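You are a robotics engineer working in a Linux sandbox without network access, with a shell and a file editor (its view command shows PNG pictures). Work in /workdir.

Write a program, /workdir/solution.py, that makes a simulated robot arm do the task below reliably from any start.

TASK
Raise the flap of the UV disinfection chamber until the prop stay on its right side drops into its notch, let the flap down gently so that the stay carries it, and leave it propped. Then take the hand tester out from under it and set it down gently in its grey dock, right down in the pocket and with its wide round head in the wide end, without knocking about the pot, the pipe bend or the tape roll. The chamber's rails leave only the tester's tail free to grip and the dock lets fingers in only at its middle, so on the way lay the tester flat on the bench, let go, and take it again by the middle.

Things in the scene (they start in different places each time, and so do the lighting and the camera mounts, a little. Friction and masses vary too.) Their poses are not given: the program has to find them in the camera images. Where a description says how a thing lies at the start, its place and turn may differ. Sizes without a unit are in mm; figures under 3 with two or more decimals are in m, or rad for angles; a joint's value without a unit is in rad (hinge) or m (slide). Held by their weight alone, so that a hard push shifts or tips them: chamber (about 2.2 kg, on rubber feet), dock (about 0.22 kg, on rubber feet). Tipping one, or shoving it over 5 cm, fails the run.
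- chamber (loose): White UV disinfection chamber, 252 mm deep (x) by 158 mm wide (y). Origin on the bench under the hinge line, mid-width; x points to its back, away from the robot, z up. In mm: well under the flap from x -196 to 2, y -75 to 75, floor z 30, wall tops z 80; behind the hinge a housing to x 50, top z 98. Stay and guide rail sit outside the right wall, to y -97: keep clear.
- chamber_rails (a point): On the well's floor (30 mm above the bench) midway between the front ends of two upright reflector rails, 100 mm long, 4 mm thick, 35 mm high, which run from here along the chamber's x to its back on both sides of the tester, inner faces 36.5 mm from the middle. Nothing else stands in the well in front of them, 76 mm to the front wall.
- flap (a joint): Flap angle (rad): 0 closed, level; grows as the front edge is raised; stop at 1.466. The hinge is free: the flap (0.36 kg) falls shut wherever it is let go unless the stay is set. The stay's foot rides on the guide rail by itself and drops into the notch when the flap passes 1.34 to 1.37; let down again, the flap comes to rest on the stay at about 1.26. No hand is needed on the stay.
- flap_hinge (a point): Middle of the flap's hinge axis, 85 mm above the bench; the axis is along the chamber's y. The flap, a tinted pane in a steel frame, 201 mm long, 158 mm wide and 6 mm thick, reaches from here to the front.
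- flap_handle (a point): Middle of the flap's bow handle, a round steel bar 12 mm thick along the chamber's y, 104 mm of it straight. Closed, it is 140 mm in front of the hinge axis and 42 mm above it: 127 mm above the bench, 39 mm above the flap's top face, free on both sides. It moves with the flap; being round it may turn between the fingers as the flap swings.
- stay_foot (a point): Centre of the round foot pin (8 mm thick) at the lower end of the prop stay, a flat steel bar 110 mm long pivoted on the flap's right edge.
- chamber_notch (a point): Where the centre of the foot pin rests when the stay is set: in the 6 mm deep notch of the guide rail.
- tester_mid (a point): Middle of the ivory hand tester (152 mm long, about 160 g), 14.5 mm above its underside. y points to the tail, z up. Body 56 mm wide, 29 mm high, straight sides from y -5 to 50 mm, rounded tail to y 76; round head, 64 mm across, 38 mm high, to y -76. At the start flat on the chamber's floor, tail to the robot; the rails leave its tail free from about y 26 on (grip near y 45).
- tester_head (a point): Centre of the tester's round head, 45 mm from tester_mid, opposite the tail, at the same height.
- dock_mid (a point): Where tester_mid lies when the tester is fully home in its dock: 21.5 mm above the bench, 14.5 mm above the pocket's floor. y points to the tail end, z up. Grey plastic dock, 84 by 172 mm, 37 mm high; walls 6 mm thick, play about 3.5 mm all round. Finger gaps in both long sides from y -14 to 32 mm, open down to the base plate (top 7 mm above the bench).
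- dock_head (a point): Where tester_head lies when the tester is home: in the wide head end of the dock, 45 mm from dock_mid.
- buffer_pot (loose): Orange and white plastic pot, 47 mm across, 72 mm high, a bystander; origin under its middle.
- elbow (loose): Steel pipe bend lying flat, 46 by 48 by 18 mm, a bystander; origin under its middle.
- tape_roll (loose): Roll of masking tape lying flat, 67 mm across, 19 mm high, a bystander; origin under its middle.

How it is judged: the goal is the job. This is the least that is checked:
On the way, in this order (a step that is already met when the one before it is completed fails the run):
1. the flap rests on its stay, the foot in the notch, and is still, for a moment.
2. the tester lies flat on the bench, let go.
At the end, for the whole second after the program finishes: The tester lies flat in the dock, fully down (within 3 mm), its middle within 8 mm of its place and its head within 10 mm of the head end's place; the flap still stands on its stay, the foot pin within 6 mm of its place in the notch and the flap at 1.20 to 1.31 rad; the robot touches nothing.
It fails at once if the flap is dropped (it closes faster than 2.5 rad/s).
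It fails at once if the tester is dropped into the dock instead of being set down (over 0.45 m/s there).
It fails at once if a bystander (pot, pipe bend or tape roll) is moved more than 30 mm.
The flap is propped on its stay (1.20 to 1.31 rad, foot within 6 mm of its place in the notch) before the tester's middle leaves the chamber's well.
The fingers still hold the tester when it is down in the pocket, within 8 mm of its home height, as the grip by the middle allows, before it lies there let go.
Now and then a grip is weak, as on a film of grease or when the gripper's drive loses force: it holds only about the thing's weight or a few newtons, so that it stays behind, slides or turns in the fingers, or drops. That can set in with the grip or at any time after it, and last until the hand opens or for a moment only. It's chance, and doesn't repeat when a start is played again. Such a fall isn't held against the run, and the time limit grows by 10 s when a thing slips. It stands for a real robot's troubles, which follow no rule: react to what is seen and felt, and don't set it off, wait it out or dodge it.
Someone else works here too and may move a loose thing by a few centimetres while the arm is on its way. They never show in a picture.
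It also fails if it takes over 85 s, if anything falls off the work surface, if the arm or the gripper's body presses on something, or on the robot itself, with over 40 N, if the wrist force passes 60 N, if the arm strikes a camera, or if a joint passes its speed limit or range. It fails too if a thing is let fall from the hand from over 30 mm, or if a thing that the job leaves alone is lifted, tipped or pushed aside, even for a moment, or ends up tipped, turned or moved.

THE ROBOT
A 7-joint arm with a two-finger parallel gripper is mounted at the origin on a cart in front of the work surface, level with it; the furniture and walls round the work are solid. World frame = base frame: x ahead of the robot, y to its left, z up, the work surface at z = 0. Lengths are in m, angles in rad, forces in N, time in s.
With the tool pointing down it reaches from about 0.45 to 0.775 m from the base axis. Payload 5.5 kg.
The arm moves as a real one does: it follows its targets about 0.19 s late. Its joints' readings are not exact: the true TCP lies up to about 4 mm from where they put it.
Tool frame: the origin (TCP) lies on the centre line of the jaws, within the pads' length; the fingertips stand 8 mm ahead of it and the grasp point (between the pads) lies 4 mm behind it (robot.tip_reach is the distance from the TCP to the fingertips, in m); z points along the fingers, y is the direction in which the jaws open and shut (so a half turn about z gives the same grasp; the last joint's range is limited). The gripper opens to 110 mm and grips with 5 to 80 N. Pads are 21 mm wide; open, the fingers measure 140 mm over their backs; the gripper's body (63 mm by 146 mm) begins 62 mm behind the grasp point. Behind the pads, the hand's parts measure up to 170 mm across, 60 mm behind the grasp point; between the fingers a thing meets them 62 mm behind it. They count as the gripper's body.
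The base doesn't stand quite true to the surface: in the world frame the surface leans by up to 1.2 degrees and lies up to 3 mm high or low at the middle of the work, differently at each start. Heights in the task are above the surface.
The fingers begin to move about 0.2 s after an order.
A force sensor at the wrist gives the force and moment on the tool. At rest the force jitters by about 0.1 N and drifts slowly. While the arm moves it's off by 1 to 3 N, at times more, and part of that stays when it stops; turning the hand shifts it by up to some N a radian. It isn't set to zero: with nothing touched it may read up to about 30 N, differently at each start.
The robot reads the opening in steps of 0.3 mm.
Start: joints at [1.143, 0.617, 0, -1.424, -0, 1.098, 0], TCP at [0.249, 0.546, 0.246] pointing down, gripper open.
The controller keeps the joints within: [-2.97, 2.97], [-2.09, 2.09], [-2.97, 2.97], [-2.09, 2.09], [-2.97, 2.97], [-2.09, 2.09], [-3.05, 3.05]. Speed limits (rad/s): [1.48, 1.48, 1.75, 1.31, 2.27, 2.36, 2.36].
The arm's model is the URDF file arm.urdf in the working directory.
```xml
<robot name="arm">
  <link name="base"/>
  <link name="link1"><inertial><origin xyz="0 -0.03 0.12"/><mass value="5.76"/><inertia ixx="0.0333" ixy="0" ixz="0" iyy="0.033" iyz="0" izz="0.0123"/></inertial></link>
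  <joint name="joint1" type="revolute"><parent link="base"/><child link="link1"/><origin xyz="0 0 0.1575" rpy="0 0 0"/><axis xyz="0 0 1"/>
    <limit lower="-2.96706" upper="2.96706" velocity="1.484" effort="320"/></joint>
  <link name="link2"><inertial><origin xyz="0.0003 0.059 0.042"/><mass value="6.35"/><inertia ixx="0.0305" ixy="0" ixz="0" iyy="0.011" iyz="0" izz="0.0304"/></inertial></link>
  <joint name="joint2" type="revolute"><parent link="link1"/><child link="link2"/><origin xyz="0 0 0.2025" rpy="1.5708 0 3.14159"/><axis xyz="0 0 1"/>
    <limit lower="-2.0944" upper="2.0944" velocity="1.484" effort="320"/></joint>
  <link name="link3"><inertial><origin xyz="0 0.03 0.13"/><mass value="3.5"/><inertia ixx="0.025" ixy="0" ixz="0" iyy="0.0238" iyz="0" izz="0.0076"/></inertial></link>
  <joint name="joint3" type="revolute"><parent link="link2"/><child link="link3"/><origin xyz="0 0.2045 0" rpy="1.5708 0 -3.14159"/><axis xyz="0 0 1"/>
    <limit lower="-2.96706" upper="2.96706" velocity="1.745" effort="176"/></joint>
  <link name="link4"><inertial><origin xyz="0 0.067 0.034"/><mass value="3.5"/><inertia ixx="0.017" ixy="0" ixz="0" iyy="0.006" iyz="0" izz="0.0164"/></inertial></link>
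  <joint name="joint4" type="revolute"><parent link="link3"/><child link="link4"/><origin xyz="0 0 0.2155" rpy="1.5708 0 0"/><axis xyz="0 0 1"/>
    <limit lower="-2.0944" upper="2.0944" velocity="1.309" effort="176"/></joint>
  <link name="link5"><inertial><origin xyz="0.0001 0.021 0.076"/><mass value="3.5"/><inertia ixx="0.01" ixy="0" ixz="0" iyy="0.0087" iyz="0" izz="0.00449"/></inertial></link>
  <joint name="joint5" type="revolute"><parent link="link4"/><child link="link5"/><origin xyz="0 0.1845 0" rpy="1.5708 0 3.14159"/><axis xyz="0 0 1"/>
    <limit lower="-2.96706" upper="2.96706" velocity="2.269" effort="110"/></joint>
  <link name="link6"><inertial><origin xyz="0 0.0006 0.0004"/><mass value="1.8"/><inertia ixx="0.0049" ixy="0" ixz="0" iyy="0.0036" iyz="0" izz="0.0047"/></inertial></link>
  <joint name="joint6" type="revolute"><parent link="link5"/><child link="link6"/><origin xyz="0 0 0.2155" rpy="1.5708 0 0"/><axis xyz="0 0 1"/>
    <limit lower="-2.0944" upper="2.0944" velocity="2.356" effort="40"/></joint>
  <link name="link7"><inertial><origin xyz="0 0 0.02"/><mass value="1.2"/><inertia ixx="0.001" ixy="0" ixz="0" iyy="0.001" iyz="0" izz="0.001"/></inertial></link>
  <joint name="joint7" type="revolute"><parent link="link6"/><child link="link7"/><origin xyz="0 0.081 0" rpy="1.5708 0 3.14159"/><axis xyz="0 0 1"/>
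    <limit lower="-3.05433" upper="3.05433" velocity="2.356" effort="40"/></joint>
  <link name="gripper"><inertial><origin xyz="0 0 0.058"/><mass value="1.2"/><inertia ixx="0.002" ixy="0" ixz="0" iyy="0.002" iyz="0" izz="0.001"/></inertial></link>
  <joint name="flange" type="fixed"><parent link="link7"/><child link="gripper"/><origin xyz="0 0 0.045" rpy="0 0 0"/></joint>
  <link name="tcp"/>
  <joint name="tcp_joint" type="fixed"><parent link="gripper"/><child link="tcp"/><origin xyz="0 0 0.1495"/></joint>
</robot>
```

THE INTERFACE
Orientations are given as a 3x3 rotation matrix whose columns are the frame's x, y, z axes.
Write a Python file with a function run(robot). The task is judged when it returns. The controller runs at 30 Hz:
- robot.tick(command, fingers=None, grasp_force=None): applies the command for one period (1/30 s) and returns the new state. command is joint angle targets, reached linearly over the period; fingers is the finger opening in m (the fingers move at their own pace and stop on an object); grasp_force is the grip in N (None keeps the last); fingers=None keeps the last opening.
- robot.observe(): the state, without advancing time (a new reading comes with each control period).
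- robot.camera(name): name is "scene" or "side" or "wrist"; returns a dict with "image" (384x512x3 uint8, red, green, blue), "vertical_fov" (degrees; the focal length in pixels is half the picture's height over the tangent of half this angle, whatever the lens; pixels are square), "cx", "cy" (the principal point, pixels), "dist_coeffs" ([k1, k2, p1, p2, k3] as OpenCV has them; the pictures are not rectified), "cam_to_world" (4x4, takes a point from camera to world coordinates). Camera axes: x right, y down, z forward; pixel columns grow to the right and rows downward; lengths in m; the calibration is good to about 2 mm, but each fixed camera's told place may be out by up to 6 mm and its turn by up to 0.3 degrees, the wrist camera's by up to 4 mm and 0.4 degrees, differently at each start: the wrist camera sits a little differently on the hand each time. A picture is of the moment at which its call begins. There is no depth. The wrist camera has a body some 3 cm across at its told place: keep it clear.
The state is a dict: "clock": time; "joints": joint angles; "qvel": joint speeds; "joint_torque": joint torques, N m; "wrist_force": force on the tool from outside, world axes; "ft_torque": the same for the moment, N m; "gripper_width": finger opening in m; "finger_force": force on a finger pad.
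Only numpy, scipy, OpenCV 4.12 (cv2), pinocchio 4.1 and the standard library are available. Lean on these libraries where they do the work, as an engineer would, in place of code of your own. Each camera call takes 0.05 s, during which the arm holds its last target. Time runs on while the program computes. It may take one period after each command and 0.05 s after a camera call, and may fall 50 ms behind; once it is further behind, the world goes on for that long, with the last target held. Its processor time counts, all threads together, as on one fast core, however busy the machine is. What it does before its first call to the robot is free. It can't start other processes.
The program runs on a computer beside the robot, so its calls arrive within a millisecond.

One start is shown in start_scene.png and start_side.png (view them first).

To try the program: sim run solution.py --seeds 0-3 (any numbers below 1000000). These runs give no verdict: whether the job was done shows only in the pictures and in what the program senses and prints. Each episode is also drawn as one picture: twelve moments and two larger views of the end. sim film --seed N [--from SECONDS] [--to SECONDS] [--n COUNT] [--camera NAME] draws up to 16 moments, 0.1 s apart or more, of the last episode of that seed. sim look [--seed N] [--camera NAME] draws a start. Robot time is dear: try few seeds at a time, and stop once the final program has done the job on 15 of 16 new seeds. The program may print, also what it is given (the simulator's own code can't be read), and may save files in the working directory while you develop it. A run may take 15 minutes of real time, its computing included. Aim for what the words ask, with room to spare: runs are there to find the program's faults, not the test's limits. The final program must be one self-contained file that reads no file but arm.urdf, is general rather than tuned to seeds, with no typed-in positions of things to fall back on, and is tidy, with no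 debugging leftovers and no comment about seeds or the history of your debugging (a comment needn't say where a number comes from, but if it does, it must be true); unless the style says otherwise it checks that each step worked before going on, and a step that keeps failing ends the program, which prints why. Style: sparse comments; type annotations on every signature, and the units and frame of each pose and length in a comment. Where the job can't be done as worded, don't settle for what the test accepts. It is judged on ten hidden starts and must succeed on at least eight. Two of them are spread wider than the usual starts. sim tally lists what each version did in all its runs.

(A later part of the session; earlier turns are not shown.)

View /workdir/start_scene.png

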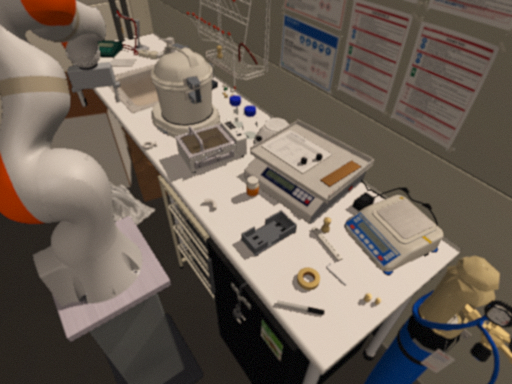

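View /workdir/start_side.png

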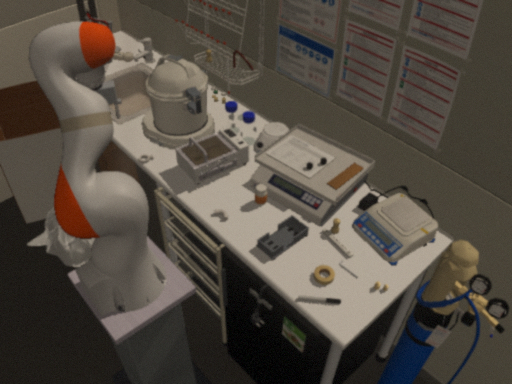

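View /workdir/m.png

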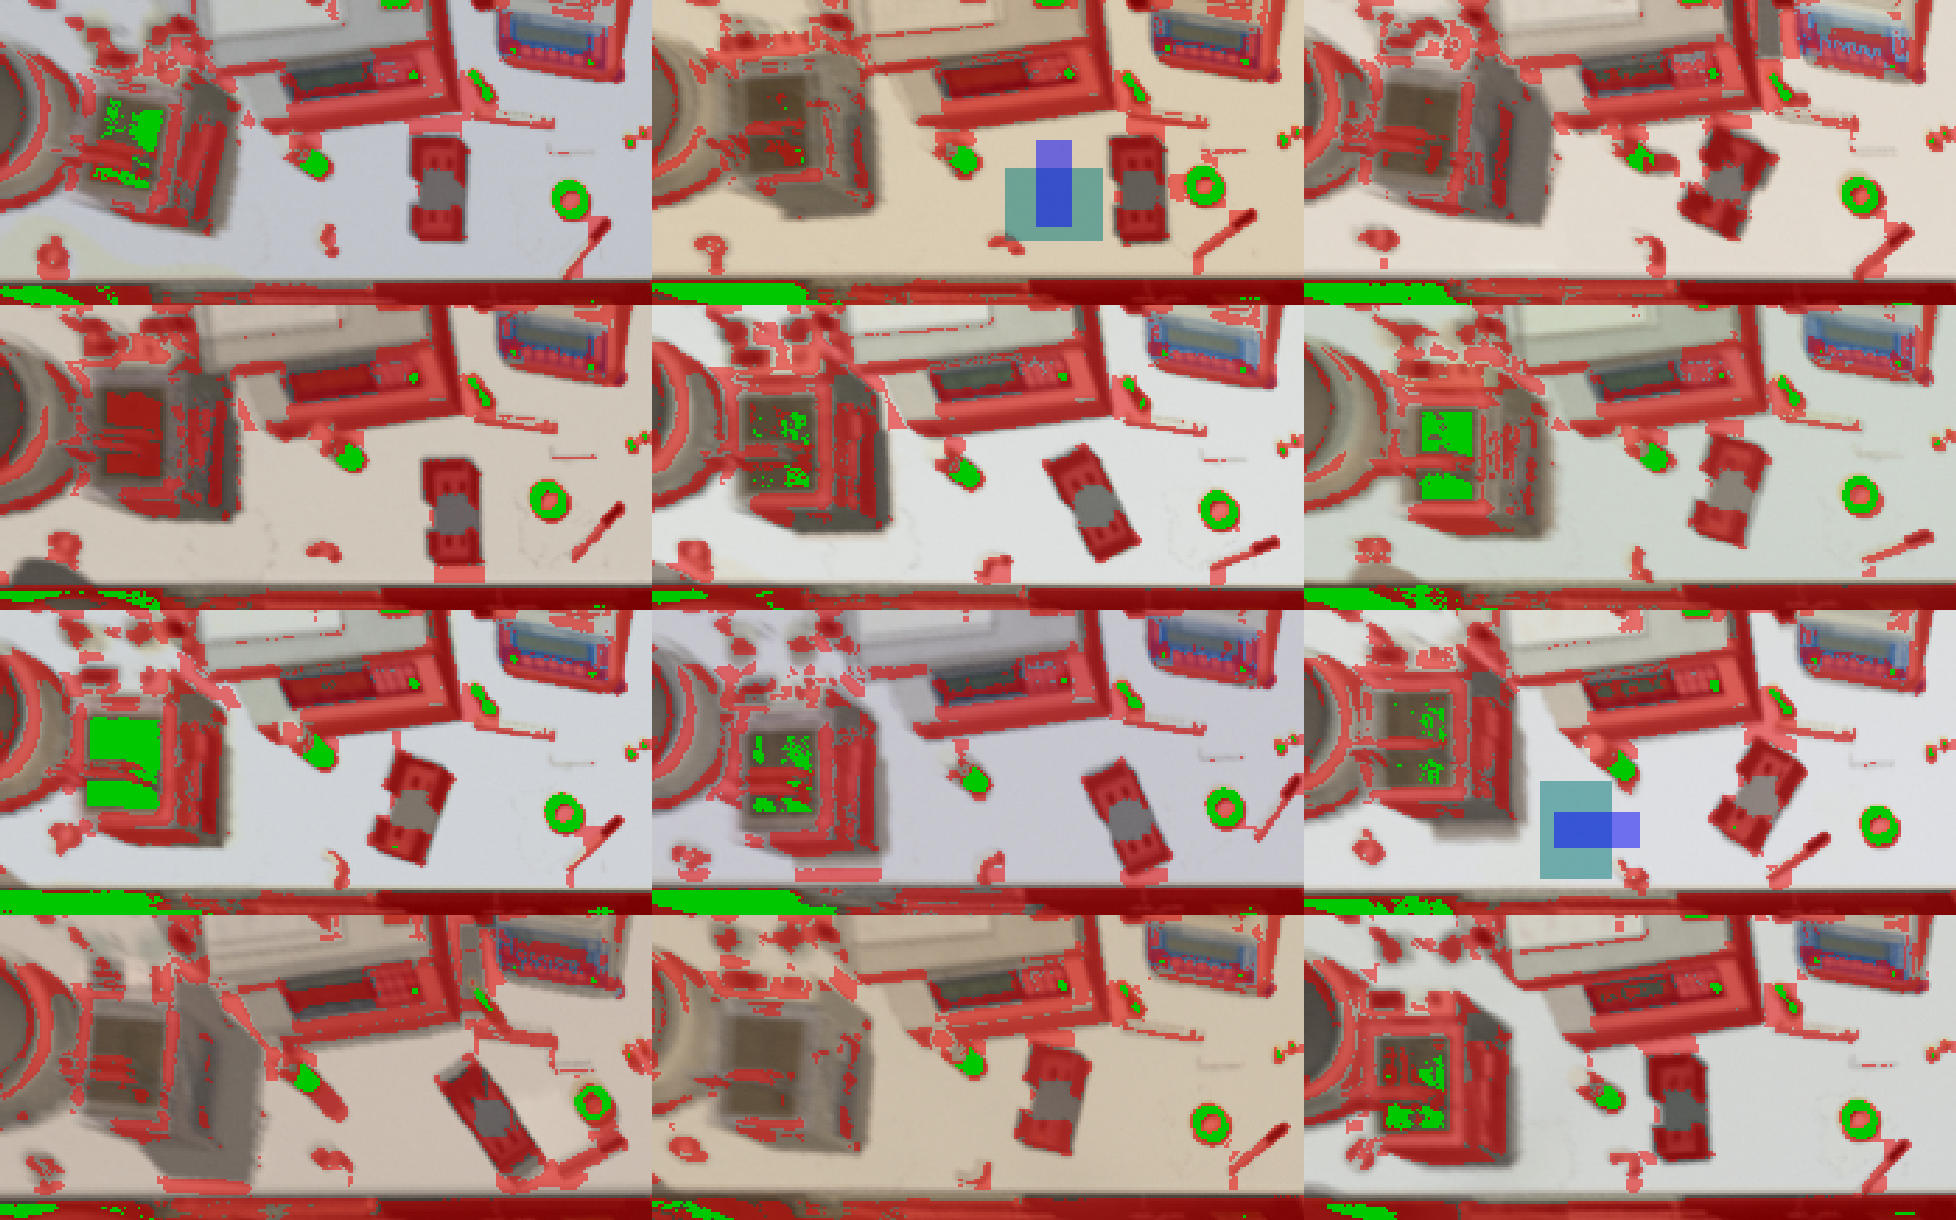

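```bash
cd /workdir; cat > dev/t4.py <<'E'
from dev.t3 import *
o,log=pickle.load(open('data/p3.pkl','rb'))
E=mount_error(o[2],arm.fk(o[2]['state']['joints'])); C=find_chamber(Picture(o[2],E),shift(.63,.27,0))
H=arm.fk(o[17]['state']['joints']); L=inv(C)@H; print(L)
T=C@shift(-.1,(L@GRASP_POINT)[1,3],.03)@turn(z=heading(L@DOWN)); G=inv(T)@H
T0=C@shift(-.1,-.0002,.03)@turn(z=np.radians(.9))
for i in (13,14,15,16,17,18,19):
  p=Picture(o[i],E); P=arm.fk(o[i]['state']['joints'])@inv(G) if i>16 else T0
  out=[]
  for mk,c in ((TESTER_MARKS.outlines[0],DISPLAY),(TESTER_MARKS.outlines[1],BUTTON)):
    F,sh=fit(p,Marks([mk],darkness,.12),P@shift(*c)@inv(shift(*c)),[.003,.003,.01,1e-4,1e-4,.02 if len(mk)==4 else 1e-4],(6,4,3,3),.001)
    q=apply(F,np.array(c)); cam=p.pose[:3,3]; a,b=apply(inv(P),np.array([q,cam])); k=(.029-b[2])/(a[2]-b[2])
    out+=[((b+k*(a-b))[:2]*1e3).round(2),round(k,3),round(np.degrees(heading(inv(P)@F)),2),round(sh,2)]
  print(i,*out)
ims=[show(Picture(o[19],E),TESTER_MARKS.outlines+[circle(.045,0,.02,.032),rectangle(-.0225,0,.018,.055,.056)],arm.fk(o[19]['state']['joints'])@inv(G),4)]
save('m.png',ims[0][:,300:1400])
E
python3 -m dev.t4
```

View /workdir/m.png

```text
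[[-0.9849 -0.0004  0.1731 -0.1403]
 [-0.0004  1.      0.0005 -0.    ]
 [-0.1731  0.0004 -0.9849  0.0421]
 [ 0.      0.      0.      1.    ]]
13 [-36.92   3.19] 0.998 0.16 0.96 [ -2.82 -10.63] 1.029 0.0 0.94
14 [-36.93   3.4 ] 0.999 0.15 1.0 [ -2.84 -10.65] 1.033 0.0 0.94
15 [-36.92   3.17] 1.0 0.18 1.0 [ -2.64 -10.69] 1.037 0.0 0.97
16 [-36.66   2.92] 1.007 0.21 0.97 [ -2.27 -10.97] 1.039 0.0 0.94
17 [-36.33   4.03] 1.004 0.11 1.0 [ -2.  -10.1] 1.044 0.0 0.91
18 [-36.3    4.03] 1.004 0.16 0.92 [ -1.86 -10.05] 1.037 0.0 0.91
19 [-36.28   4.05] 1.003 0.03 0.99 [ -1.87 -10.07] 1.043 0.0 0.97
```

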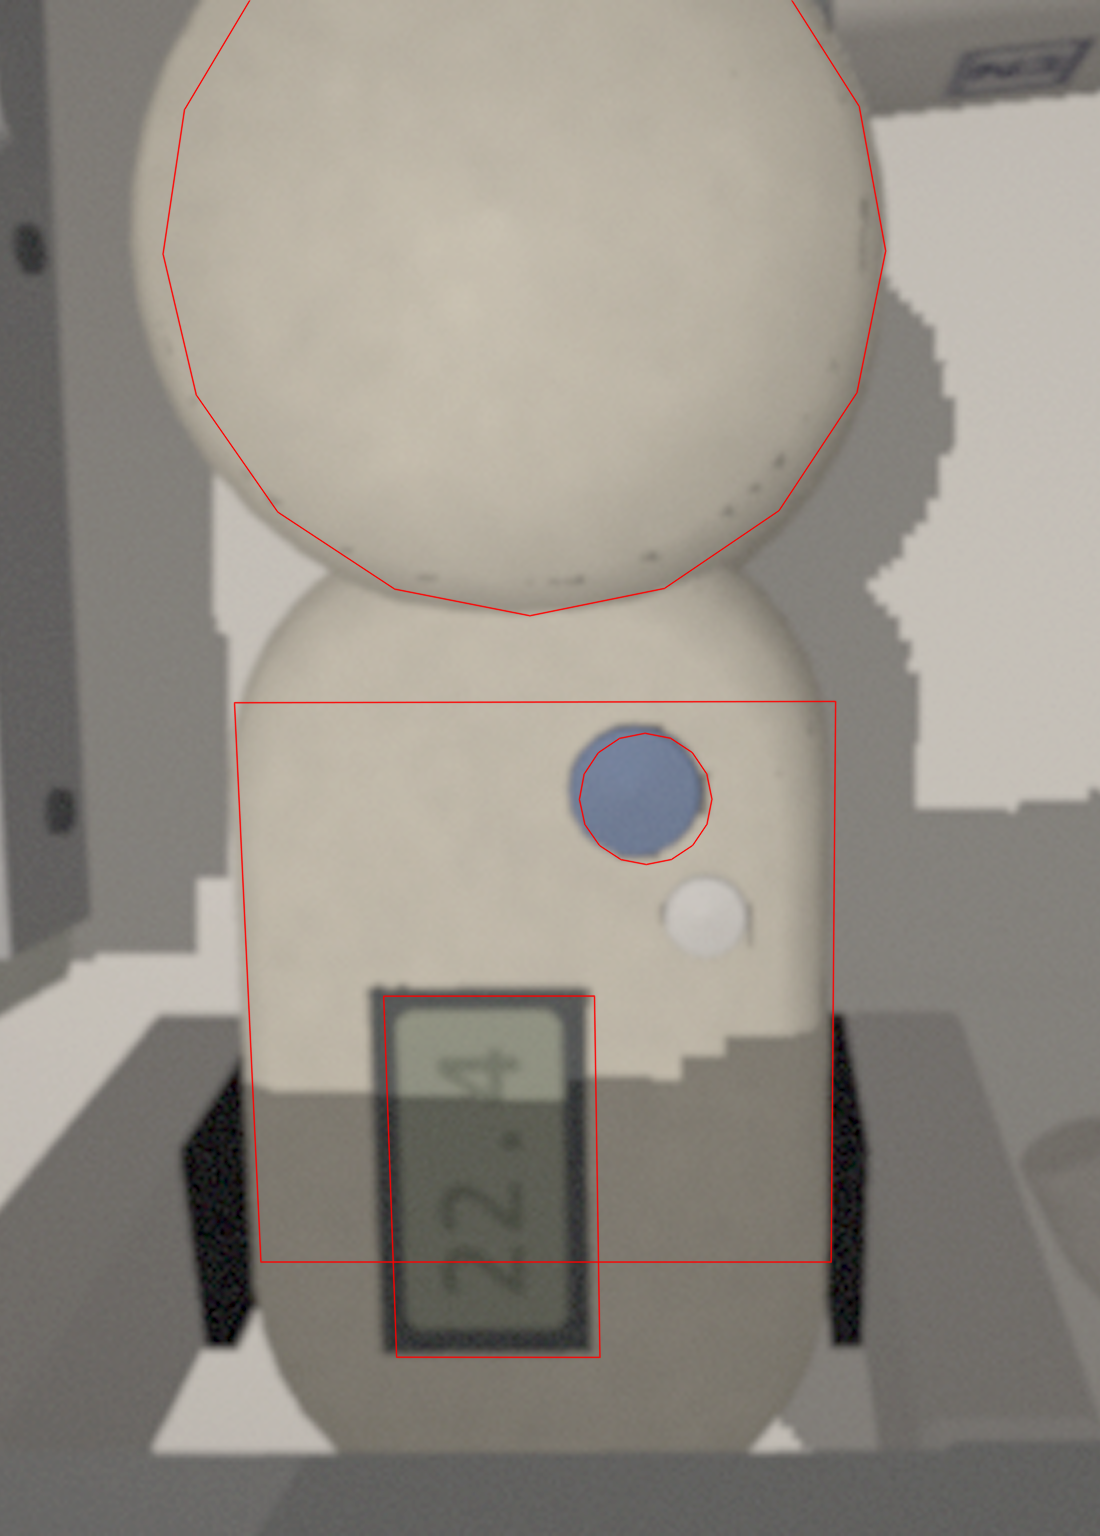

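```bash
cd /workdir; python3 - <<'E'
s=open('solution.py').read()
def rep(a,b,n=1):
    global s
    assert s.count(a)>=1,a
    s=s.replace(a,b)
rep("BUTTON = np.array([-0.0026, -0.0109, 0.029])\nBUTTON_RADIUS = 0.0057\nDISPLAY = (-0.0369, 0.003, 0.029)","BUTTON = np.array([-0.0019, -0.0101, 0.029])\nBUTTON_RADIUS = 0.0059\nDISPLAY = (-0.0363, 0.004, 0.029)")
rep("0.0338, 0.0185)","0.0339, 0.0186)"); rep("0.0338 + more, 0.0185 + more","0.0339 + more, 0.0186 + more")
rep("""        _, peak, _, where = cv2.minMaxLoc(cv2.filter2D(evidence, -1, marks.kernel(angle, grid.cell, border)))
""","""        scores = cv2.filter2D(evidence, -1, marks.kernel(angle, grid.cell, border), borderType=cv2.BORDER_REPLICATE)
        _, peak, _, where = cv2.minMaxLoc(scores)
""")
rep('''    def touch(self, pose: Array, push: float = 4.0) -> bool:
        """Creep down to a TCP pose; True if something pushed back with `push` on the way."""
        rest = self.force()
        for joints in self.plan([pose], 0.012, 0.2):''','''    def touch(self, *poses: Array, speed: float = 0.012, push: float = 4.0) -> bool:
        """Creep down through TCP poses; stops and returns True if something pushes back with `push`."""
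        rest = self.force()
        for joints in self.plan(poses, speed, 0.2):''')
rep("TAIL_LEAN = 0.17  # rad, keeps the wrist and its camera clear of the propped flap","WELL_LEANS = (0.17, 0.12, 0.07)  # rad; more keeps the wrist further from the flap, less reaches nearer the base")
a=s.index("class BenchMap:"); b=s.index("# ---------------------------------------------------------------- the job")
s=s[:a]+'''class BenchMap:
    """What stands on the bench, from the fixed cameras."""

    def __init__(self, bench: Array, first: Sequence[Picture], earlier: Sequence[Picture],
                 latest: Sequence[Picture]) -> None:
        """`first` is from before the arm came over the bench; its shadow moved between the other two."""
        self.grid = within_reach(bench, 0.005)
        start, before, now = (bench_view(pictures, self.grid) for pictures in (first, earlier, latest))
        old, self.doubtful = (np.maximum(standout(darkness(rgb), 7, 1), standout(-darkness(rgb), 7, 1)) > 0.12
                              for rgb in (before, now))
        self.shade = (dimness(start) > 0.2).astype(np.float32)
        self.tall = warmth(now) - np.median(warmth(now)) > 0.45  # the orange pot, and whatever looks like it
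        self.taken = (old & self.doubtful) | self.tall | (np.minimum(dimness(start), dimness(now)) > 1.1)
        self.taken[[0, -1]] = self.taken[:, [0, -1]] = True

    def tall_boxes(self, near: Array) -> Array:
        """World boxes (m) for the tall cells near a pose."""
        cells = self.grid.centres()[self.tall]
        cells = cells[norm(cells[:, :2] - near[:2, 3], axis=1) < 0.15]
        return np.stack([cells - [0.003, 0.003, 0], cells + [0.003, 0.003, POT_HEIGHT]], axis=1)

    def spots(self, chamber: Array, dock: Array, grip: Array, near: Array, pull: float) -> list[Array]:
        """Tester poses on the bench for a grip, roomiest first; `pull` is room (m) traded per m from `near`."""
        grid = self.grid
        walls = grid.draw(apply(chamber, CHAMBER_OUTLINE)) > 0
        taken = self.taken | walls | (grid.draw(apply(dock, DOCK_BODY.outlines[0])) > 0)
        sure, maybe, tall = (cv2.distanceTransform((~mask).astype(np.uint8), cv2.DIST_L2, 5) * grid.cell
                             for mask in (taken, self.doubtful, self.tall | walls))
        centres = grid.centres()
        ranked = []
        for angle in np.radians(range(-105, 106, 15)):
            body = stamp([TESTER_OUTLINE, rectangle(-0.028, 0, 0, 0.065, OPENING + 0.03)], angle, grid.cell)
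            hand = stamp([rectangle(-0.038, 0, 0, 0.125, 0.170)], angle, grid.cell)
            room = np.minimum(cv2.erode(np.minimum(sure, maybe + 0.015), body), cv2.erode(tall, hand) + 0.01)
            score = (np.minimum(room, 0.04) - 0.05 * cv2.filter2D(self.shade, -1, body / body.sum())
                     - pull * (norm(centres - near[:3, 3], axis=2) + 0.03 * abs(angle - heading(near))))
            for held_by in (grip, grip_at(MIDDLE)):
                wrists = norm(centres[..., :2] + (turn(z=angle) @ held_by @ WRIST)[:2, 3], axis=2)
                score[(wrists < 0.42) | (wrists > 0.72) | (room < 0.008)] = -1
            _, peak, _, where = cv2.minMaxLoc(score)
            if peak > -1:
                ranked.append((peak, where, angle))
        return [grid.place(*where) @ turn(z=angle) for _, where, angle in sorted(ranked, reverse=True)]


'''+s[b:]
rep("GRASP_POINT = shift(z=-0.004)\n","GRASP_POINT = shift(z=-0.004)\nWRIST = shift(z=-0.2755)\n")
rep("OPENING = 0.076 ","POT_HEIGHT = 0.072\nOPENING = 0.076 ")
a=s.index("class Job:"); b=s.index("    # ------------------------------------------------------------ flap")
s=s[:a]+'''class Job:
    def __init__(self, robot: Any) -> None:
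        self.robot = robot
        self.arm = Arm(robot)
        self.surveys = [self.fixed_pictures()]
        self.chamber = spot_chamber(self.surveys[0])
        self.bench = np.eye(4)  # its xy plane is the bench top
        self.map: BenchMap | None = None
        self.dock = np.eye(4)
        self.dock_measured = False
        self.mount = np.eye(4)  # true wrist camera in the told one's frame
        self.grip = np.eye(4)  # TCP in the frame of the held tester, were it level
        self.droop = 0.0  # rad by which its head hangs below level, turned about the pads
        self.button = np.zeros(2)  # pixel of the held tester's button
        self.seated = False  # the fingers last let it go at home in the dock

    def fixed_pictures(self) -> list[Picture]:
        return [Picture(self.robot.camera(name)) for name in ("scene", "side")]

    def look(self) -> Picture:
        return Picture(self.robot.camera("wrist"), self.mount)

    def flat(self, pose: Array, height: float = 0.0) -> Array:
        """The pose laid parallel to the bench at a height (m) above it."""
        return laid_on(self.bench @ shift(z=height), pose)

    def height(self, pose: Array) -> float:
        """Height of a pose's origin above the bench, m."""
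        return float((inv(self.bench) @ pose)[2, 3])

'''+s[b:]
rep('''def gap(a''','''def laid_on(plane: Array, pose: Array) -> Array:
    """A pose brought flat onto the xy plane of another."""
    local = inv(plane) @ pose
    return plane @ shift(*local[:2, 3]) @ turn(z=heading(local))


def gap(a''')
rep("                self.survey()\n                return","                self.surveys.append(self.fixed_pictures())\n                return")
a=s.index("    # ------------------------------------------------------------ tester: looking"); b=s.index("def run(")
s=s[:a]+'''    # ------------------------------------------------------------ finding the tester

    def in_well(self, pose: Array) -> bool:
        """Whether a pose's origin is in or above the chamber's well."""
        x, y, _ = (inv(self.chamber) @ pose)[:3, 3]
        return -0.2 < x < 0 and abs(y) < 0.079

    def in_dock(self, pose: Array) -> bool:
        """Whether a pose's origin is in or above the dock."""
        x, y, _ = (inv(self.dock) @ pose)[:3, 3]
        return abs(x) < 0.086 and abs(y) < 0.042

    def floor(self, pose: Array) -> Array:
        """Pose whose xy plane is the floor under another pose."""
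        if self.in_well(pose):
            return self.chamber @ shift(z=WELL_FLOOR)
        return self.dock @ shift(z=DOCK_FLOOR) if self.in_dock(pose) else self.bench

    def is_home(self, tester: Array) -> bool:
        local = inv(self.dock @ shift(z=DOCK_FLOOR)) @ tester
        return self.dock_measured and norm(local[:3, 3]) < 0.006 and abs(heading(local)) < 0.08 and slant(local) < 0.08

    def lying(self, picture: Picture, tester: Array, tolerance: float) -> Array | None:
        """The tester's pose refined as lying flat, if it is down and within `tolerance` (rad) of that."""
        floor, top = self.floor(tester) @ shift(z=DISPLAY[2]), tester @ shift(*DISPLAY)
        if slant(inv(floor) @ top) > tolerance or abs((inv(floor) @ top)[2, 3]) > 0.008:
            return None
        pose, share = fit(picture, TESTER_MARKS, laid_on(floor, top) @ inv(shift(*DISPLAY)),
                          [0.005, 0.005, 0.0003, 0.001, 0.001, 0.1], (8, 4, 3))
        return pose if share > 0.5 else None

    def room(self, hand: Array, opening: float = OPENING) -> float:
        """Clearance (m) of the hand at a TCP pose from the bench, the chamber, the dock and the pot."""
        finger = lattice((-0.011, opening / 2, -0.06), (0.011, opening / 2 + 0.015, 0.008))
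        points = apply(hand, np.vstack([HAND, finger, finger * [1, -1, 1]]))
        rooms = [apply(inv(self.bench), points)[:, 2].min() + 0.004,
                 clearance(apply(inv(self.chamber), points), CHAMBER_BOXES),
                 clearance(apply(inv(self.dock), points), DOCK_BOXES)]
        if self.map and not self.in_well(hand):
            rooms.append(clearance(points, self.map.tall_boxes(hand)))
        return min(rooms)

    def go_to(self, pose: Array) -> None:
        """Take the empty hand to a TCP pose, high up unless the straight way is clear."""
        arm = self.arm
        if arm.reaches(arm.pose, pose) and all(
                self.room(arm.fk(joints)) > 0.002 for joints in arm.knots(arm.target, [pose], 0.03)[1:-1]):
            arm.move(pose, speed=0.25, settle=0.4)
        else:
            arm.move(*(raised(end, HIGH - self.height(end)) for end in (arm.pose, pose)), pose, settle=0.4)

    def viewpoint(self, tester: Array) -> Array:
        """TCP pose for a close look at the tester."""
        if self.in_well(tester):
            poses = [self.chamber @ shift(-0.165, -0.012, 0.13) @ turn(y=-lean) @ DOWN for lean in WELL_LEANS]
        else:
            poses = [self.flat(tester, height) @ turn(z=flip) @ shift(x) @ DOWN
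                     for height, flip, x in product((0.105, 0.16, 0.22), (0, np.pi), (MIDDLE, 0.03))]
        return next((pose for pose in poses if self.room(pose) > 0.008 and self.arm.reaches(pose)),
                    self.lookouts(tester)[0])

    def lookouts(self, near: Array) -> list[Array]:
        """TCP poses for a wide look round a pose, clear of the propped flap."""
        x, y, _ = (inv(self.chamber) @ near)[:3, 3]
        return [self.chamber @ shift(min(x, -0.13), min(y, -0.03), HIGH) @ way for way in (DOWN, ACROSS)]

    def locate_tester(self, guess: Array) -> tuple[Array, bool]:
        """The tester's pose from close by, and whether it lies flat."""
        views = [self.viewpoint(guess), *self.lookouts(guess)]
        for _ in range(5):
            view = views.pop(0)
            self.go_to(view)
            picture = self.look()
            tester = find_tester(picture)
            if tester is not None:
                lying = self.lying(picture, tester, 0.17)
                tester = tester if lying is None else lying
                closer = self.viewpoint(tester)
                if gap(view, closer) < 0.035:
                    return tester, lying is not None
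                views.insert(0, closer)
            if not views:
                break
        raise Failure("the tester is not in sight, or not face up")

    # ------------------------------------------------------------ holding the tester

    def choose_grip(self, tester: Array, dock_next: bool) -> tuple[Array, float, bool]:
        """TCP pose in the tester's frame, finger opening (m), and whether it is a grip for the dock."""
        pitch = float(np.arcsin(-(inv(self.bench) @ tester)[2, 0]))  # rad, head down
        options = [(grip_at(MIDDLE, flip=flip), True) for flip in (0, np.pi) if dock_next
                   and (not self.dock_measured or self.arm.reaches(self.dock @ grip_at(MIDDLE, flip=flip)))]
        if self.in_well(tester):
            leans, stations = WELL_LEANS, (TAIL, TAIL - 0.005, -0.027, MIDDLE)
        else:
            leans, stations = (0.0, 0.2), (MIDDLE, -0.027, TAIL)
        options += [(grip_at(x, lean + pitch, roll, flip, z), False) for roll, flip, z, lean, x
                    in product((0, 0.25, -0.25), (0, np.pi), (GRIP_HEIGHT, 0.025), leans, stations)]
        for margin, opening in ((0.003, OPENING), (0.0, NARROW_OPENING)):
            for grip, for_dock in options:
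                hand = tester @ grip
                above = hand @ shift(z=-0.04)
                way = [pose @ grip for pose in self.way_out(tester) if abs(pitch) < 0.1]
                if (self.room(hand, opening) > margin and self.room(above, opening) > margin
                        and self.arm.reaches(above, hand, *way)):
                    return grip, opening, for_dock
        raise Failure("there is no room for the fingers round the tester")

    def take(self, tester: Array, grip: Array, opening: float) -> None:
        """Close the fingers on the tester at a pose, with the TCP at `grip` in its frame."""
        arm, hand = self.arm, tester @ grip
        arm.fingers(opening, wait=False)
        self.go_to(hand @ shift(z=-0.04))
        seen, share = fit(self.look(), TESTER_MARKS, tester, [0.003, 0.003, 0.003, 0.02, 0.02, 0.03], (10, 4, 3))
        if share < 0.4 or gap(seen, tester) > 0.007:
            raise Failure("the tester is not where it was")
        arm.move(hand, speed=0.05, limit=8)
        arm.fingers(0, 60)
        self.note_grip(hand @ inv(grip))

    def holding(self) -> bool:
        return 0.025 < self.arm.width < 0.062

    def note_grip(self, guess: Array) -> Array:
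        """Measure how the tester sits in the fingers; returns its pose."""
        picture, hand = self.look(), self.arm.pose
        tester, share = fit(picture, TESTER_MARKS, guess, [0.004, 0.004, 0.004, 0.05, 0.05, 0.05], (14, 6, 3))
        if share < 0.7:
            tester = find_tester(picture)
        if not self.holding() or tester is None or gap(tester, hand) > 0.09:
            raise Slipped("the tester is not in the fingers")
        lying = self.lying(picture, tester, 0.05)
        tester = tester if lying is None else lying
        upright = inv(tester)[:3, :3] @ self.bench[:3, 2]
        self.droop = float(np.arctan2(-upright[0], upright[2]))
        pinch = shift(*(inv(tester) @ hand @ GRASP_POINT)[:3, 3])
        self.grip = pinch @ turn(y=self.droop) @ inv(pinch) @ inv(tester) @ hand
        self.button = button_pixel(picture, picture.project(apply(tester, BUTTON[None]))[0])
        return tester

    def held(self) -> Array:
        """Pose that the held tester would have if it did not droop."""
        return self.arm.pose @ inv(self.grip)

    def sag(self, droop: float) -> Array:
        """Displacement (m, tester frame) of its lower end when it turns about the pads by `droop`."""
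        lever = TESTER_END * [np.sign(droop), 1, 1] - (self.grip @ GRASP_POINT)[:3, 3]
        return apply(turn(y=droop), lever) - lever

    def check_hold(self) -> None:
        if not self.holding() or not norm(button_pixel(self.look(), self.button) - self.button) < 4:
            raise Slipped("the tester slipped")

    def carry(self, *poses: Array, speed: float, settle: float = 0.3, watched: bool = True) -> None:
        """Move the held tester through poses, higher by as much as it droops."""
        self.arm.move(*(raised(pose, -self.sag(self.droop)[2]) @ self.grip for pose in poses), speed=speed,
                      limit=12, settle=settle, watch=self.check_hold if watched else None)

    def let_go(self) -> None:
        """Open the fingers and draw them off the tester."""
        arm = self.arm
        arm.fingers(OPENING if self.room(arm.pose) > 0 else NARROW_OPENING)
        arm.move(arm.pose @ shift(z=-0.045), speed=0.12, settle=0)

    # ------------------------------------------------------------ moving the tester

    def way_out(self, tester: Array) -> list[Array]:
        """Tester poses up to carrying height; from the well, on past the flap and round the stay."""
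        start = self.flat(tester, self.height(tester) + 0.01)
        if not self.in_well(tester):
            return [start, self.flat(tester, max(CARRY_HEIGHT, self.height(start)))]
        local = inv(self.chamber) @ start
        x, y, z = local[:3, 3]
        lifts = [shift(min(x, -0.111), y, max(z, height)) @ turn(z=heading(local)) for height in (0.066, CARRY_HEIGHT)]
        swing = [shift(-0.146, y, CARRY_HEIGHT), shift(-0.165, -0.11, CARRY_HEIGHT) @ turn(z=-1.2) @ shift(-TAIL)]
        return [start] + [self.chamber @ pose for pose in lifts + swing]

    def choose_spot(self, start: Array, grip: Array, pull: float) -> Array:
        """Free tester pose on the bench that a grip can reach from the tester pose `start`."""
        for spot in self.map.spots(self.chamber, self.dock, grip, start, pull):
            if self.arm.reaches(start @ grip, raised(spot, CARRY_HEIGHT) @ grip, raised(spot, -0.008) @ grip):
                return spot
        raise Failure("there is no free place on the bench")

    def lay_down(self, spot: Array) -> None:
        """Lay the tester on a pose from above; if it droops, its low end lands first and it turns in the pads."""
        arm = self.arm
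        grip = raised(self.grip, max(0.0, GRIP_HEIGHT - (self.grip @ GRASP_POINT)[2, 3]) * (abs(self.droop) > 0.06))
        arc = [spot @ shift(*-self.sag(droop)) @ grip for droop in np.linspace(self.droop, 0, 8)]
        arm.move(raised(arc[0], 0.009), speed=0.12, limit=10, watch=self.check_hold if abs(self.droop) < 0.06 else None)
        if abs(self.droop) > 0.06:
            arm.touch(arc[0], push=2.5)
            arm.fingers(0, 10)
            arm.touch(*arc[1:-1], raised(arc[-1], 0.004), speed=0.05, push=12)
        if not arm.touch(raised(arc[-1], -0.005)):
            raise Failure("the tester did not reach the bench")
        if self.height(self.held()) > 0.012:
            raise Failure("the tester came down on something")
        self.let_go()

    def to_bench(self, tester: Array, grip: Array, opening: float) -> Array:
        """Move the tester to a free place on the bench; returns its pose there."""
        self.surveys.append(self.fixed_pictures())
        self.map = BenchMap(self.bench, self.surveys[0], *self.surveys[-2:])
        way = self.way_out(tester)
        level_grip = inv(self.flat(tester, self.height(tester))) @ tester @ grip
        spot = self.choose_spot(way[-1], level_grip, 0.08)
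        self.take(tester, grip, opening)
        self.carry(*way[:3], speed=0.08, settle=0.1)
        self.carry(*way[3:], raised(spot, CARRY_HEIGHT), speed=0.22, settle=0)
        self.lay_down(spot)
        return spot

    def to_dock(self, tester: Array, grip: Array, opening: float) -> None:
        arm = self.arm
        self.take(tester, grip, opening)
        if abs(self.droop) > 0.06:
            raise Failure("the tester is not level in the fingers")
        self.grip, self.droop = self.grip, self.droop
        self.carry(*self.way_out(tester), speed=0.15, settle=0)
        for _ in range(3):
            hover = self.flat(self.dock, CARRY_HEIGHT) @ self.grip
            views = [hover @ shift(x, 0.085) for x in (0.05, 0.025, 0.0)]  # the dock shows beside the tester
            view = next((pose for pose in views if arm.reaches(arm.pose, pose)), views[-1])
            self.carry(view @ inv(self.grip), speed=0.25, settle=0.45)
            dock = find_dock(self.look(), self.dock)
            if dock is None:
                self.dock = spot_dock(self.fixed_pictures(), self.bench)
                continue
            self.dock, self.dock_measured = dock, True
            self.carry(dock @ shift(z=CARRY_HEIGHT), dock @ shift(z=DOCK_RIM + 0.007), speed=0.15)
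            touched = arm.touch(dock @ shift(z=DOCK_FLOOR - 0.0045) @ self.grip)
            self.check_hold()
            if touched and self.is_home(self.held()):
                self.seated = True
                self.let_go()
                return
            print("dock: the tester did not go down into the pocket")
            self.carry(self.flat(self.held(), CARRY_HEIGHT), speed=0.1)
        raise Failure("the tester could not be seated")

    def put_down(self, origin: Array, pick: Array) -> Array:
        """Get the tester out of the hand safely after a mishap; returns about where it then lies.

        `origin` is the pose it was taken from and `pick` the TCP pose it was taken with.
        """
        arm = self.arm
        tester = self.note_grip(self.held())
        if self.lying(self.look(), tester, 0.08) is not None:
            self.seated = self.is_home(tester)
            self.let_go()
            return tester
        if norm((inv(origin) @ arm.pose - inv(origin) @ pick)[:2, 3] / [0.06, 0.015]) < 1:
            arm.fingers(0, 10, wait=False)
            back = [pose @ inv(origin) @ pick for pose in self.way_out(origin)[2::-1]]
            back = [pose for pose in back if pose[2, 3] < arm.pose[2, 3] + 0.005]
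            arm.touch(*back, raised(pick, 0.004), speed=0.05, push=10)
            arm.touch(raised(pick, -0.002))
            self.let_go()
            return origin
        here = self.flat(self.held())
        spot = self.choose_spot(self.held(), self.grip, 0.2)
        passing = [shift(*share * (spot - here)[:3, 3]) @ here @ shift(*(TESTER_END + self.sag(self.droop))[:2])
                   for share in np.linspace(0, 1, 12)]
        height = next(height for height in (0.025, DOCK_RIM + 0.012, CARRY_HEIGHT) if height == CARRY_HEIGHT or min(
            self.point_room(raised(pose, height + 0.03)) for pose in passing) > 0.038)
        for _ in range(2):
            self.carry(self.flat(here, height), speed=0.1, watched=False)
            self.note_grip(tester)
        self.carry(self.flat(spot, height) @ shift(*-self.sag(self.droop)[:2]), speed=0.15, watched=False)
        self.note_grip(self.held())
        self.lay_down(spot)
        return spot

    def point_room(self, pose: Array) -> float:
        """Clearance (m) of a pose's origin from the chamber, the dock and the pot."""
        point = pose[None, :3, 3]
        return min(clearance(apply(inv(self.chamber), point), CHAMBER_BOXES),
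                   clearance(apply(inv(self.dock), point), DOCK_BOXES), clearance(point, self.map.tall_boxes(pose)))

    def recover(self, origin: Array, pick: Array) -> Array:
        """Empty the hand after a failed step; returns a guess at the tester's pose."""
        arm = self.arm
        for _ in range(2):
            arm.wait(0.3)
            if self.holding():
                try:
                    return self.put_down(origin, pick)
                except Failure as trouble:
                    print(f"tester: {trouble}")
        guess = self.flat(arm.pose @ inv(pick) @ origin)
        if self.holding():
            arm.fingers(0, 10)
            arm.touch(raised(arm.pose, 0.015 - self.height(arm.pose)), speed=0.03, push=8)
            self.let_go()
        else:
            arm.move(arm.pose @ shift(z=-max(0.01, 0.12 - self.height(arm.pose))), speed=0.12, settle=0)
            arm.fingers(OPENING, wait=False)
        return guess

    def move_tester(self) -> None:
        self.dock = spot_dock(self.surveys[0], self.bench)
        guess = self.chamber @ shift(-0.1, 0, WELL_FLOOR)
        view = self.viewpoint(guess)
        self.arm.fingers(OPENING, wait=False)
        self.arm.move(*(shift(*self.chamber[:3, :3] @ [-0.015, -0.018, z]) @ view for z in (0.175, 0.07)), view,
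                      settle=0)
        rested = False
        for _ in range(8):
            tester, flat = self.locate_tester(guess)
            if self.seated and flat and self.is_home(tester):
                return
            self.seated = False
            rested = rested or (flat and self.floor(tester) is self.bench)
            grip, opening, for_dock = self.choose_grip(tester, rested and flat and not self.in_well(tester))
            try:
                if for_dock:
                    self.to_dock(tester, grip, opening)
                    guess = self.dock
                else:
                    guess = self.to_bench(tester, grip, opening)
            except Failure as trouble:
                print(f"tester: {trouble}")
                guess = self.recover(tester, tester @ grip)
        raise Failure("the tester could not be brought into the dock")


'''+s[b:]
rep("        self.grip, self.droop = self.grip, self.droop\n","")
rep("OPENING = 0.076  # of the fingers round the tester\n","OPENING, NARROW_OPENING = 0.076, 0.066  # of the fingers round the tester\nHIGH = 0.315  # TCP height at which the fingertips clear the propped flap\n")
rep("shift(x, -0.03, 0.315)","shift(x, -0.03, HIGH)")
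rep("np.minimum(outside.max(axis=2), 0)))","np.minimum(outside.max(axis=2), 0), initial=1.0))")
open('solution.py','w').write(s)
t=open('dev/t3.py').read()
t=t.replace("bm.low","bm.taken")
a=t.index("    C=spot_chamber(ps)")
t=t[:a]+'''    class RR(R):
        def camera(_,n): return s[n]
    j=Job(RR()); j.dock=spot_dock(ps,np.eye(4)); t=time.time(); j.map=BenchMap(np.eye(4),ps,ps,ps); T=j.chamber@shift(-.1,0,.03)
    g,op,_=j.choose_grip(T,False); t1=time.time()-t
    sp=j.choose_spot(j.way_out(T)[-1],g,.08)
    print(j.chamber[:2,3],j.dock[:2,3],np.degrees(heading(j.dock)).round(),g[:3,3],round(slant(g@DOWN),2),op,j.room(T@g),j.choose_grip(sp,True)[1:],j.room(sp@g),round(t1,2),round(time.time()-t,2))
    ims.append(showmap(j.map,bench_view(ps,j.map.grid),sp))
  save('m.png',np.vstack([np.hstack(ims[i:i+3]) for i in (0,3,6,9)]))
'''
open('dev/t3.py','w').write(t)
E
python3 -m dev.t3
```

View /workdir/m.png

```text
2 None 1 0.1818675994873047
3 None 0 0.00810551643371582
4 None 3 0.43291234970092773
6 None 1 0.1618640422821045
7 [-133.4707   21.9039   -5.5105] [20.3761 34.1011  3.9954] 2 0.253 [-26.78    52.1539 263.9162] [  2.4616 -33.7602 -93.6182] [296.019  163.4866]
8 [-131.5693   20.3262  -13.6009] [15.847  28.0661  3.3728] 4 0.362 [-15.3995  45.5209 310.7559] [  1.1101 -25.4009 -93.5724] [294.9874 147.8393]
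9 [-104.6779    6.5412   26.1676] [9.8312 7.3071 3.1475] 3 0.326 [-51.9702  14.8349 286.5144] [ -2.0006 -13.5121 -92.7472] [10000. 10000.]
10 [-101.6845    7.013    30.6263] [14.9348  0.9246  1.2984] 1 0.044 [-91.0384  19.4223 169.8218] [-14.993  -10.8278   0.0088] [220.1525 107.1186]
13 [-100.3531    3.6694   29.2231] [ 8.9019 -1.116   1.1232] 1 0.045 [-57.9054  12.3041  96.9976] [-8.9523 -8.8253 -0.3249] [243.4389 144.1129]
14 [-100.7052   -0.3441   28.9431] [ 0.4215 -0.2822  0.8455] 1 0.048 [-59.1468 -27.5732  96.5924] [-0.4683 -9.6863 -0.7909] [191.7368 144.7245]
15 [-100.5296    0.642    29.4942] [ 2.7994 -0.7007  1.1928] 1 0.054 [-38.889    3.1159  71.3999] [-2.8679 -9.2645 -0.9188] [241.41   182.9775]
16 [-100.139    -0.5171   30.2911] [ 1.1945 -0.4157  1.1991] 1 0.072 [-40.0565   1.6081  12.2098] [-1.2688 -9.5518 -1.0697] [236.7882 197.8773]
17 [-99.518    0.0126  30.8338] [ 0.1468 -0.8845  0.0037] 1 0.045 [-40.5999   0.0035  11.8868] [-0.1206 -9.0843  0.0315] [233.3505 197.5605]
18 [-113.6155    0.3118   92.3347] [ 0.8068 -0.613   0.0531] 1 0.057 [-40.5648  -0.1932  11.9596] [-0.7892 -9.3474  0.0399] [233.2655 197.2575]
19 [-151.4217 -169.5039   96.7522] [ 0.5107 -0.7762 -0.0212] 3 0.073 [-40.6712  -0.0995  11.793 ] [-0.4846 -9.1771  0.0817] [233.3376 197.1624]
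[0.62  0.235] [ 0.485 -0.215] -6.0 [-0.0443  0.      0.0136] 0.17 0.076 0.0038119769573483134 (0.076, True) -0.007850179717799693 0.02 0.24
[0.655 0.265] [ 0.48 -0.3 ] 6.0 [-0.0443  0.      0.0136] 0.17 0.076 0.0038119769573483134 (0.076, True) 0.007811976957348315 0.02 0.24
[0.64  0.255] [ 0.49  -0.195] -30.0 [-0.0443  0.      0.0136] 0.17 0.076 0.0038119769573483134 (0.076, True) 0.007811976957348315 0.02 0.2
[0.645 0.235] [ 0.45 -0.24] 6.0 [-0.0443  0.      0.0136] 0.17 0.076 0.0038119769573483134 (0.076, True) 0.007811976957348315 0.02 0.21
[0.625 0.25 ] [ 0.47  -0.215] 30.0 [-0.0443  0.      0.0136] 0.17 0.076 0.0038119769573483134 (0.076, True) 0.007811976957348315 0.02 0.19
[0.615 0.235] [ 0.49 -0.19] -12.0 [-0.0443  0.      0.0136] 0.17 0.076 0.0038119769573483134 (0.076, True) 0.007811976957348315 0.02 0.2
[0.61  0.255] [ 0.465 -0.165] -12.0 [-0.0443  0.      0.0136] 0.17 0.076 0.0038119769573483134 (0.076, True) 0.007811976957348315 0.02 0.2
[0.59 0.26] [ 0.455 -0.275] 24.0 [-0.0443  0.      0.0136] 0.17 0.076 0.0038119769573483134 (0.076, True) 0.007811976957348315 0.01 0.2
[0.645 0.285] [ 0.49 -0.24] -30.0 [-0.0443  0.      0.0136] 0.17 0.076 0.0038119769573483134 (0.076, True) 0.007811976957348315 0.02 0.23
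[0.615 0.25 ] [ 0.465 -0.3  ] 36.0 [-0.0443  0.      0.0136] 0.17 0.076 0.0038119769573483134 (0.076, True) 0.007811976957348315 0.02 0.2
[0.605 0.27 ] [ 0.49 -0.15] -12.0 [-0.0443  0.      0.0136] 0.17 0.076 0.0038119769573483134 (0.076, True) 0.007811976957348315 0.02 0.2
[0.58 0.29] [ 0.475 -0.105] 6.0 [-0.0443  0.      0.0136] 0.17 0.076 0.0038119769573483134 (0.076, True) 0.007811976957348315 0.02 0.19
```

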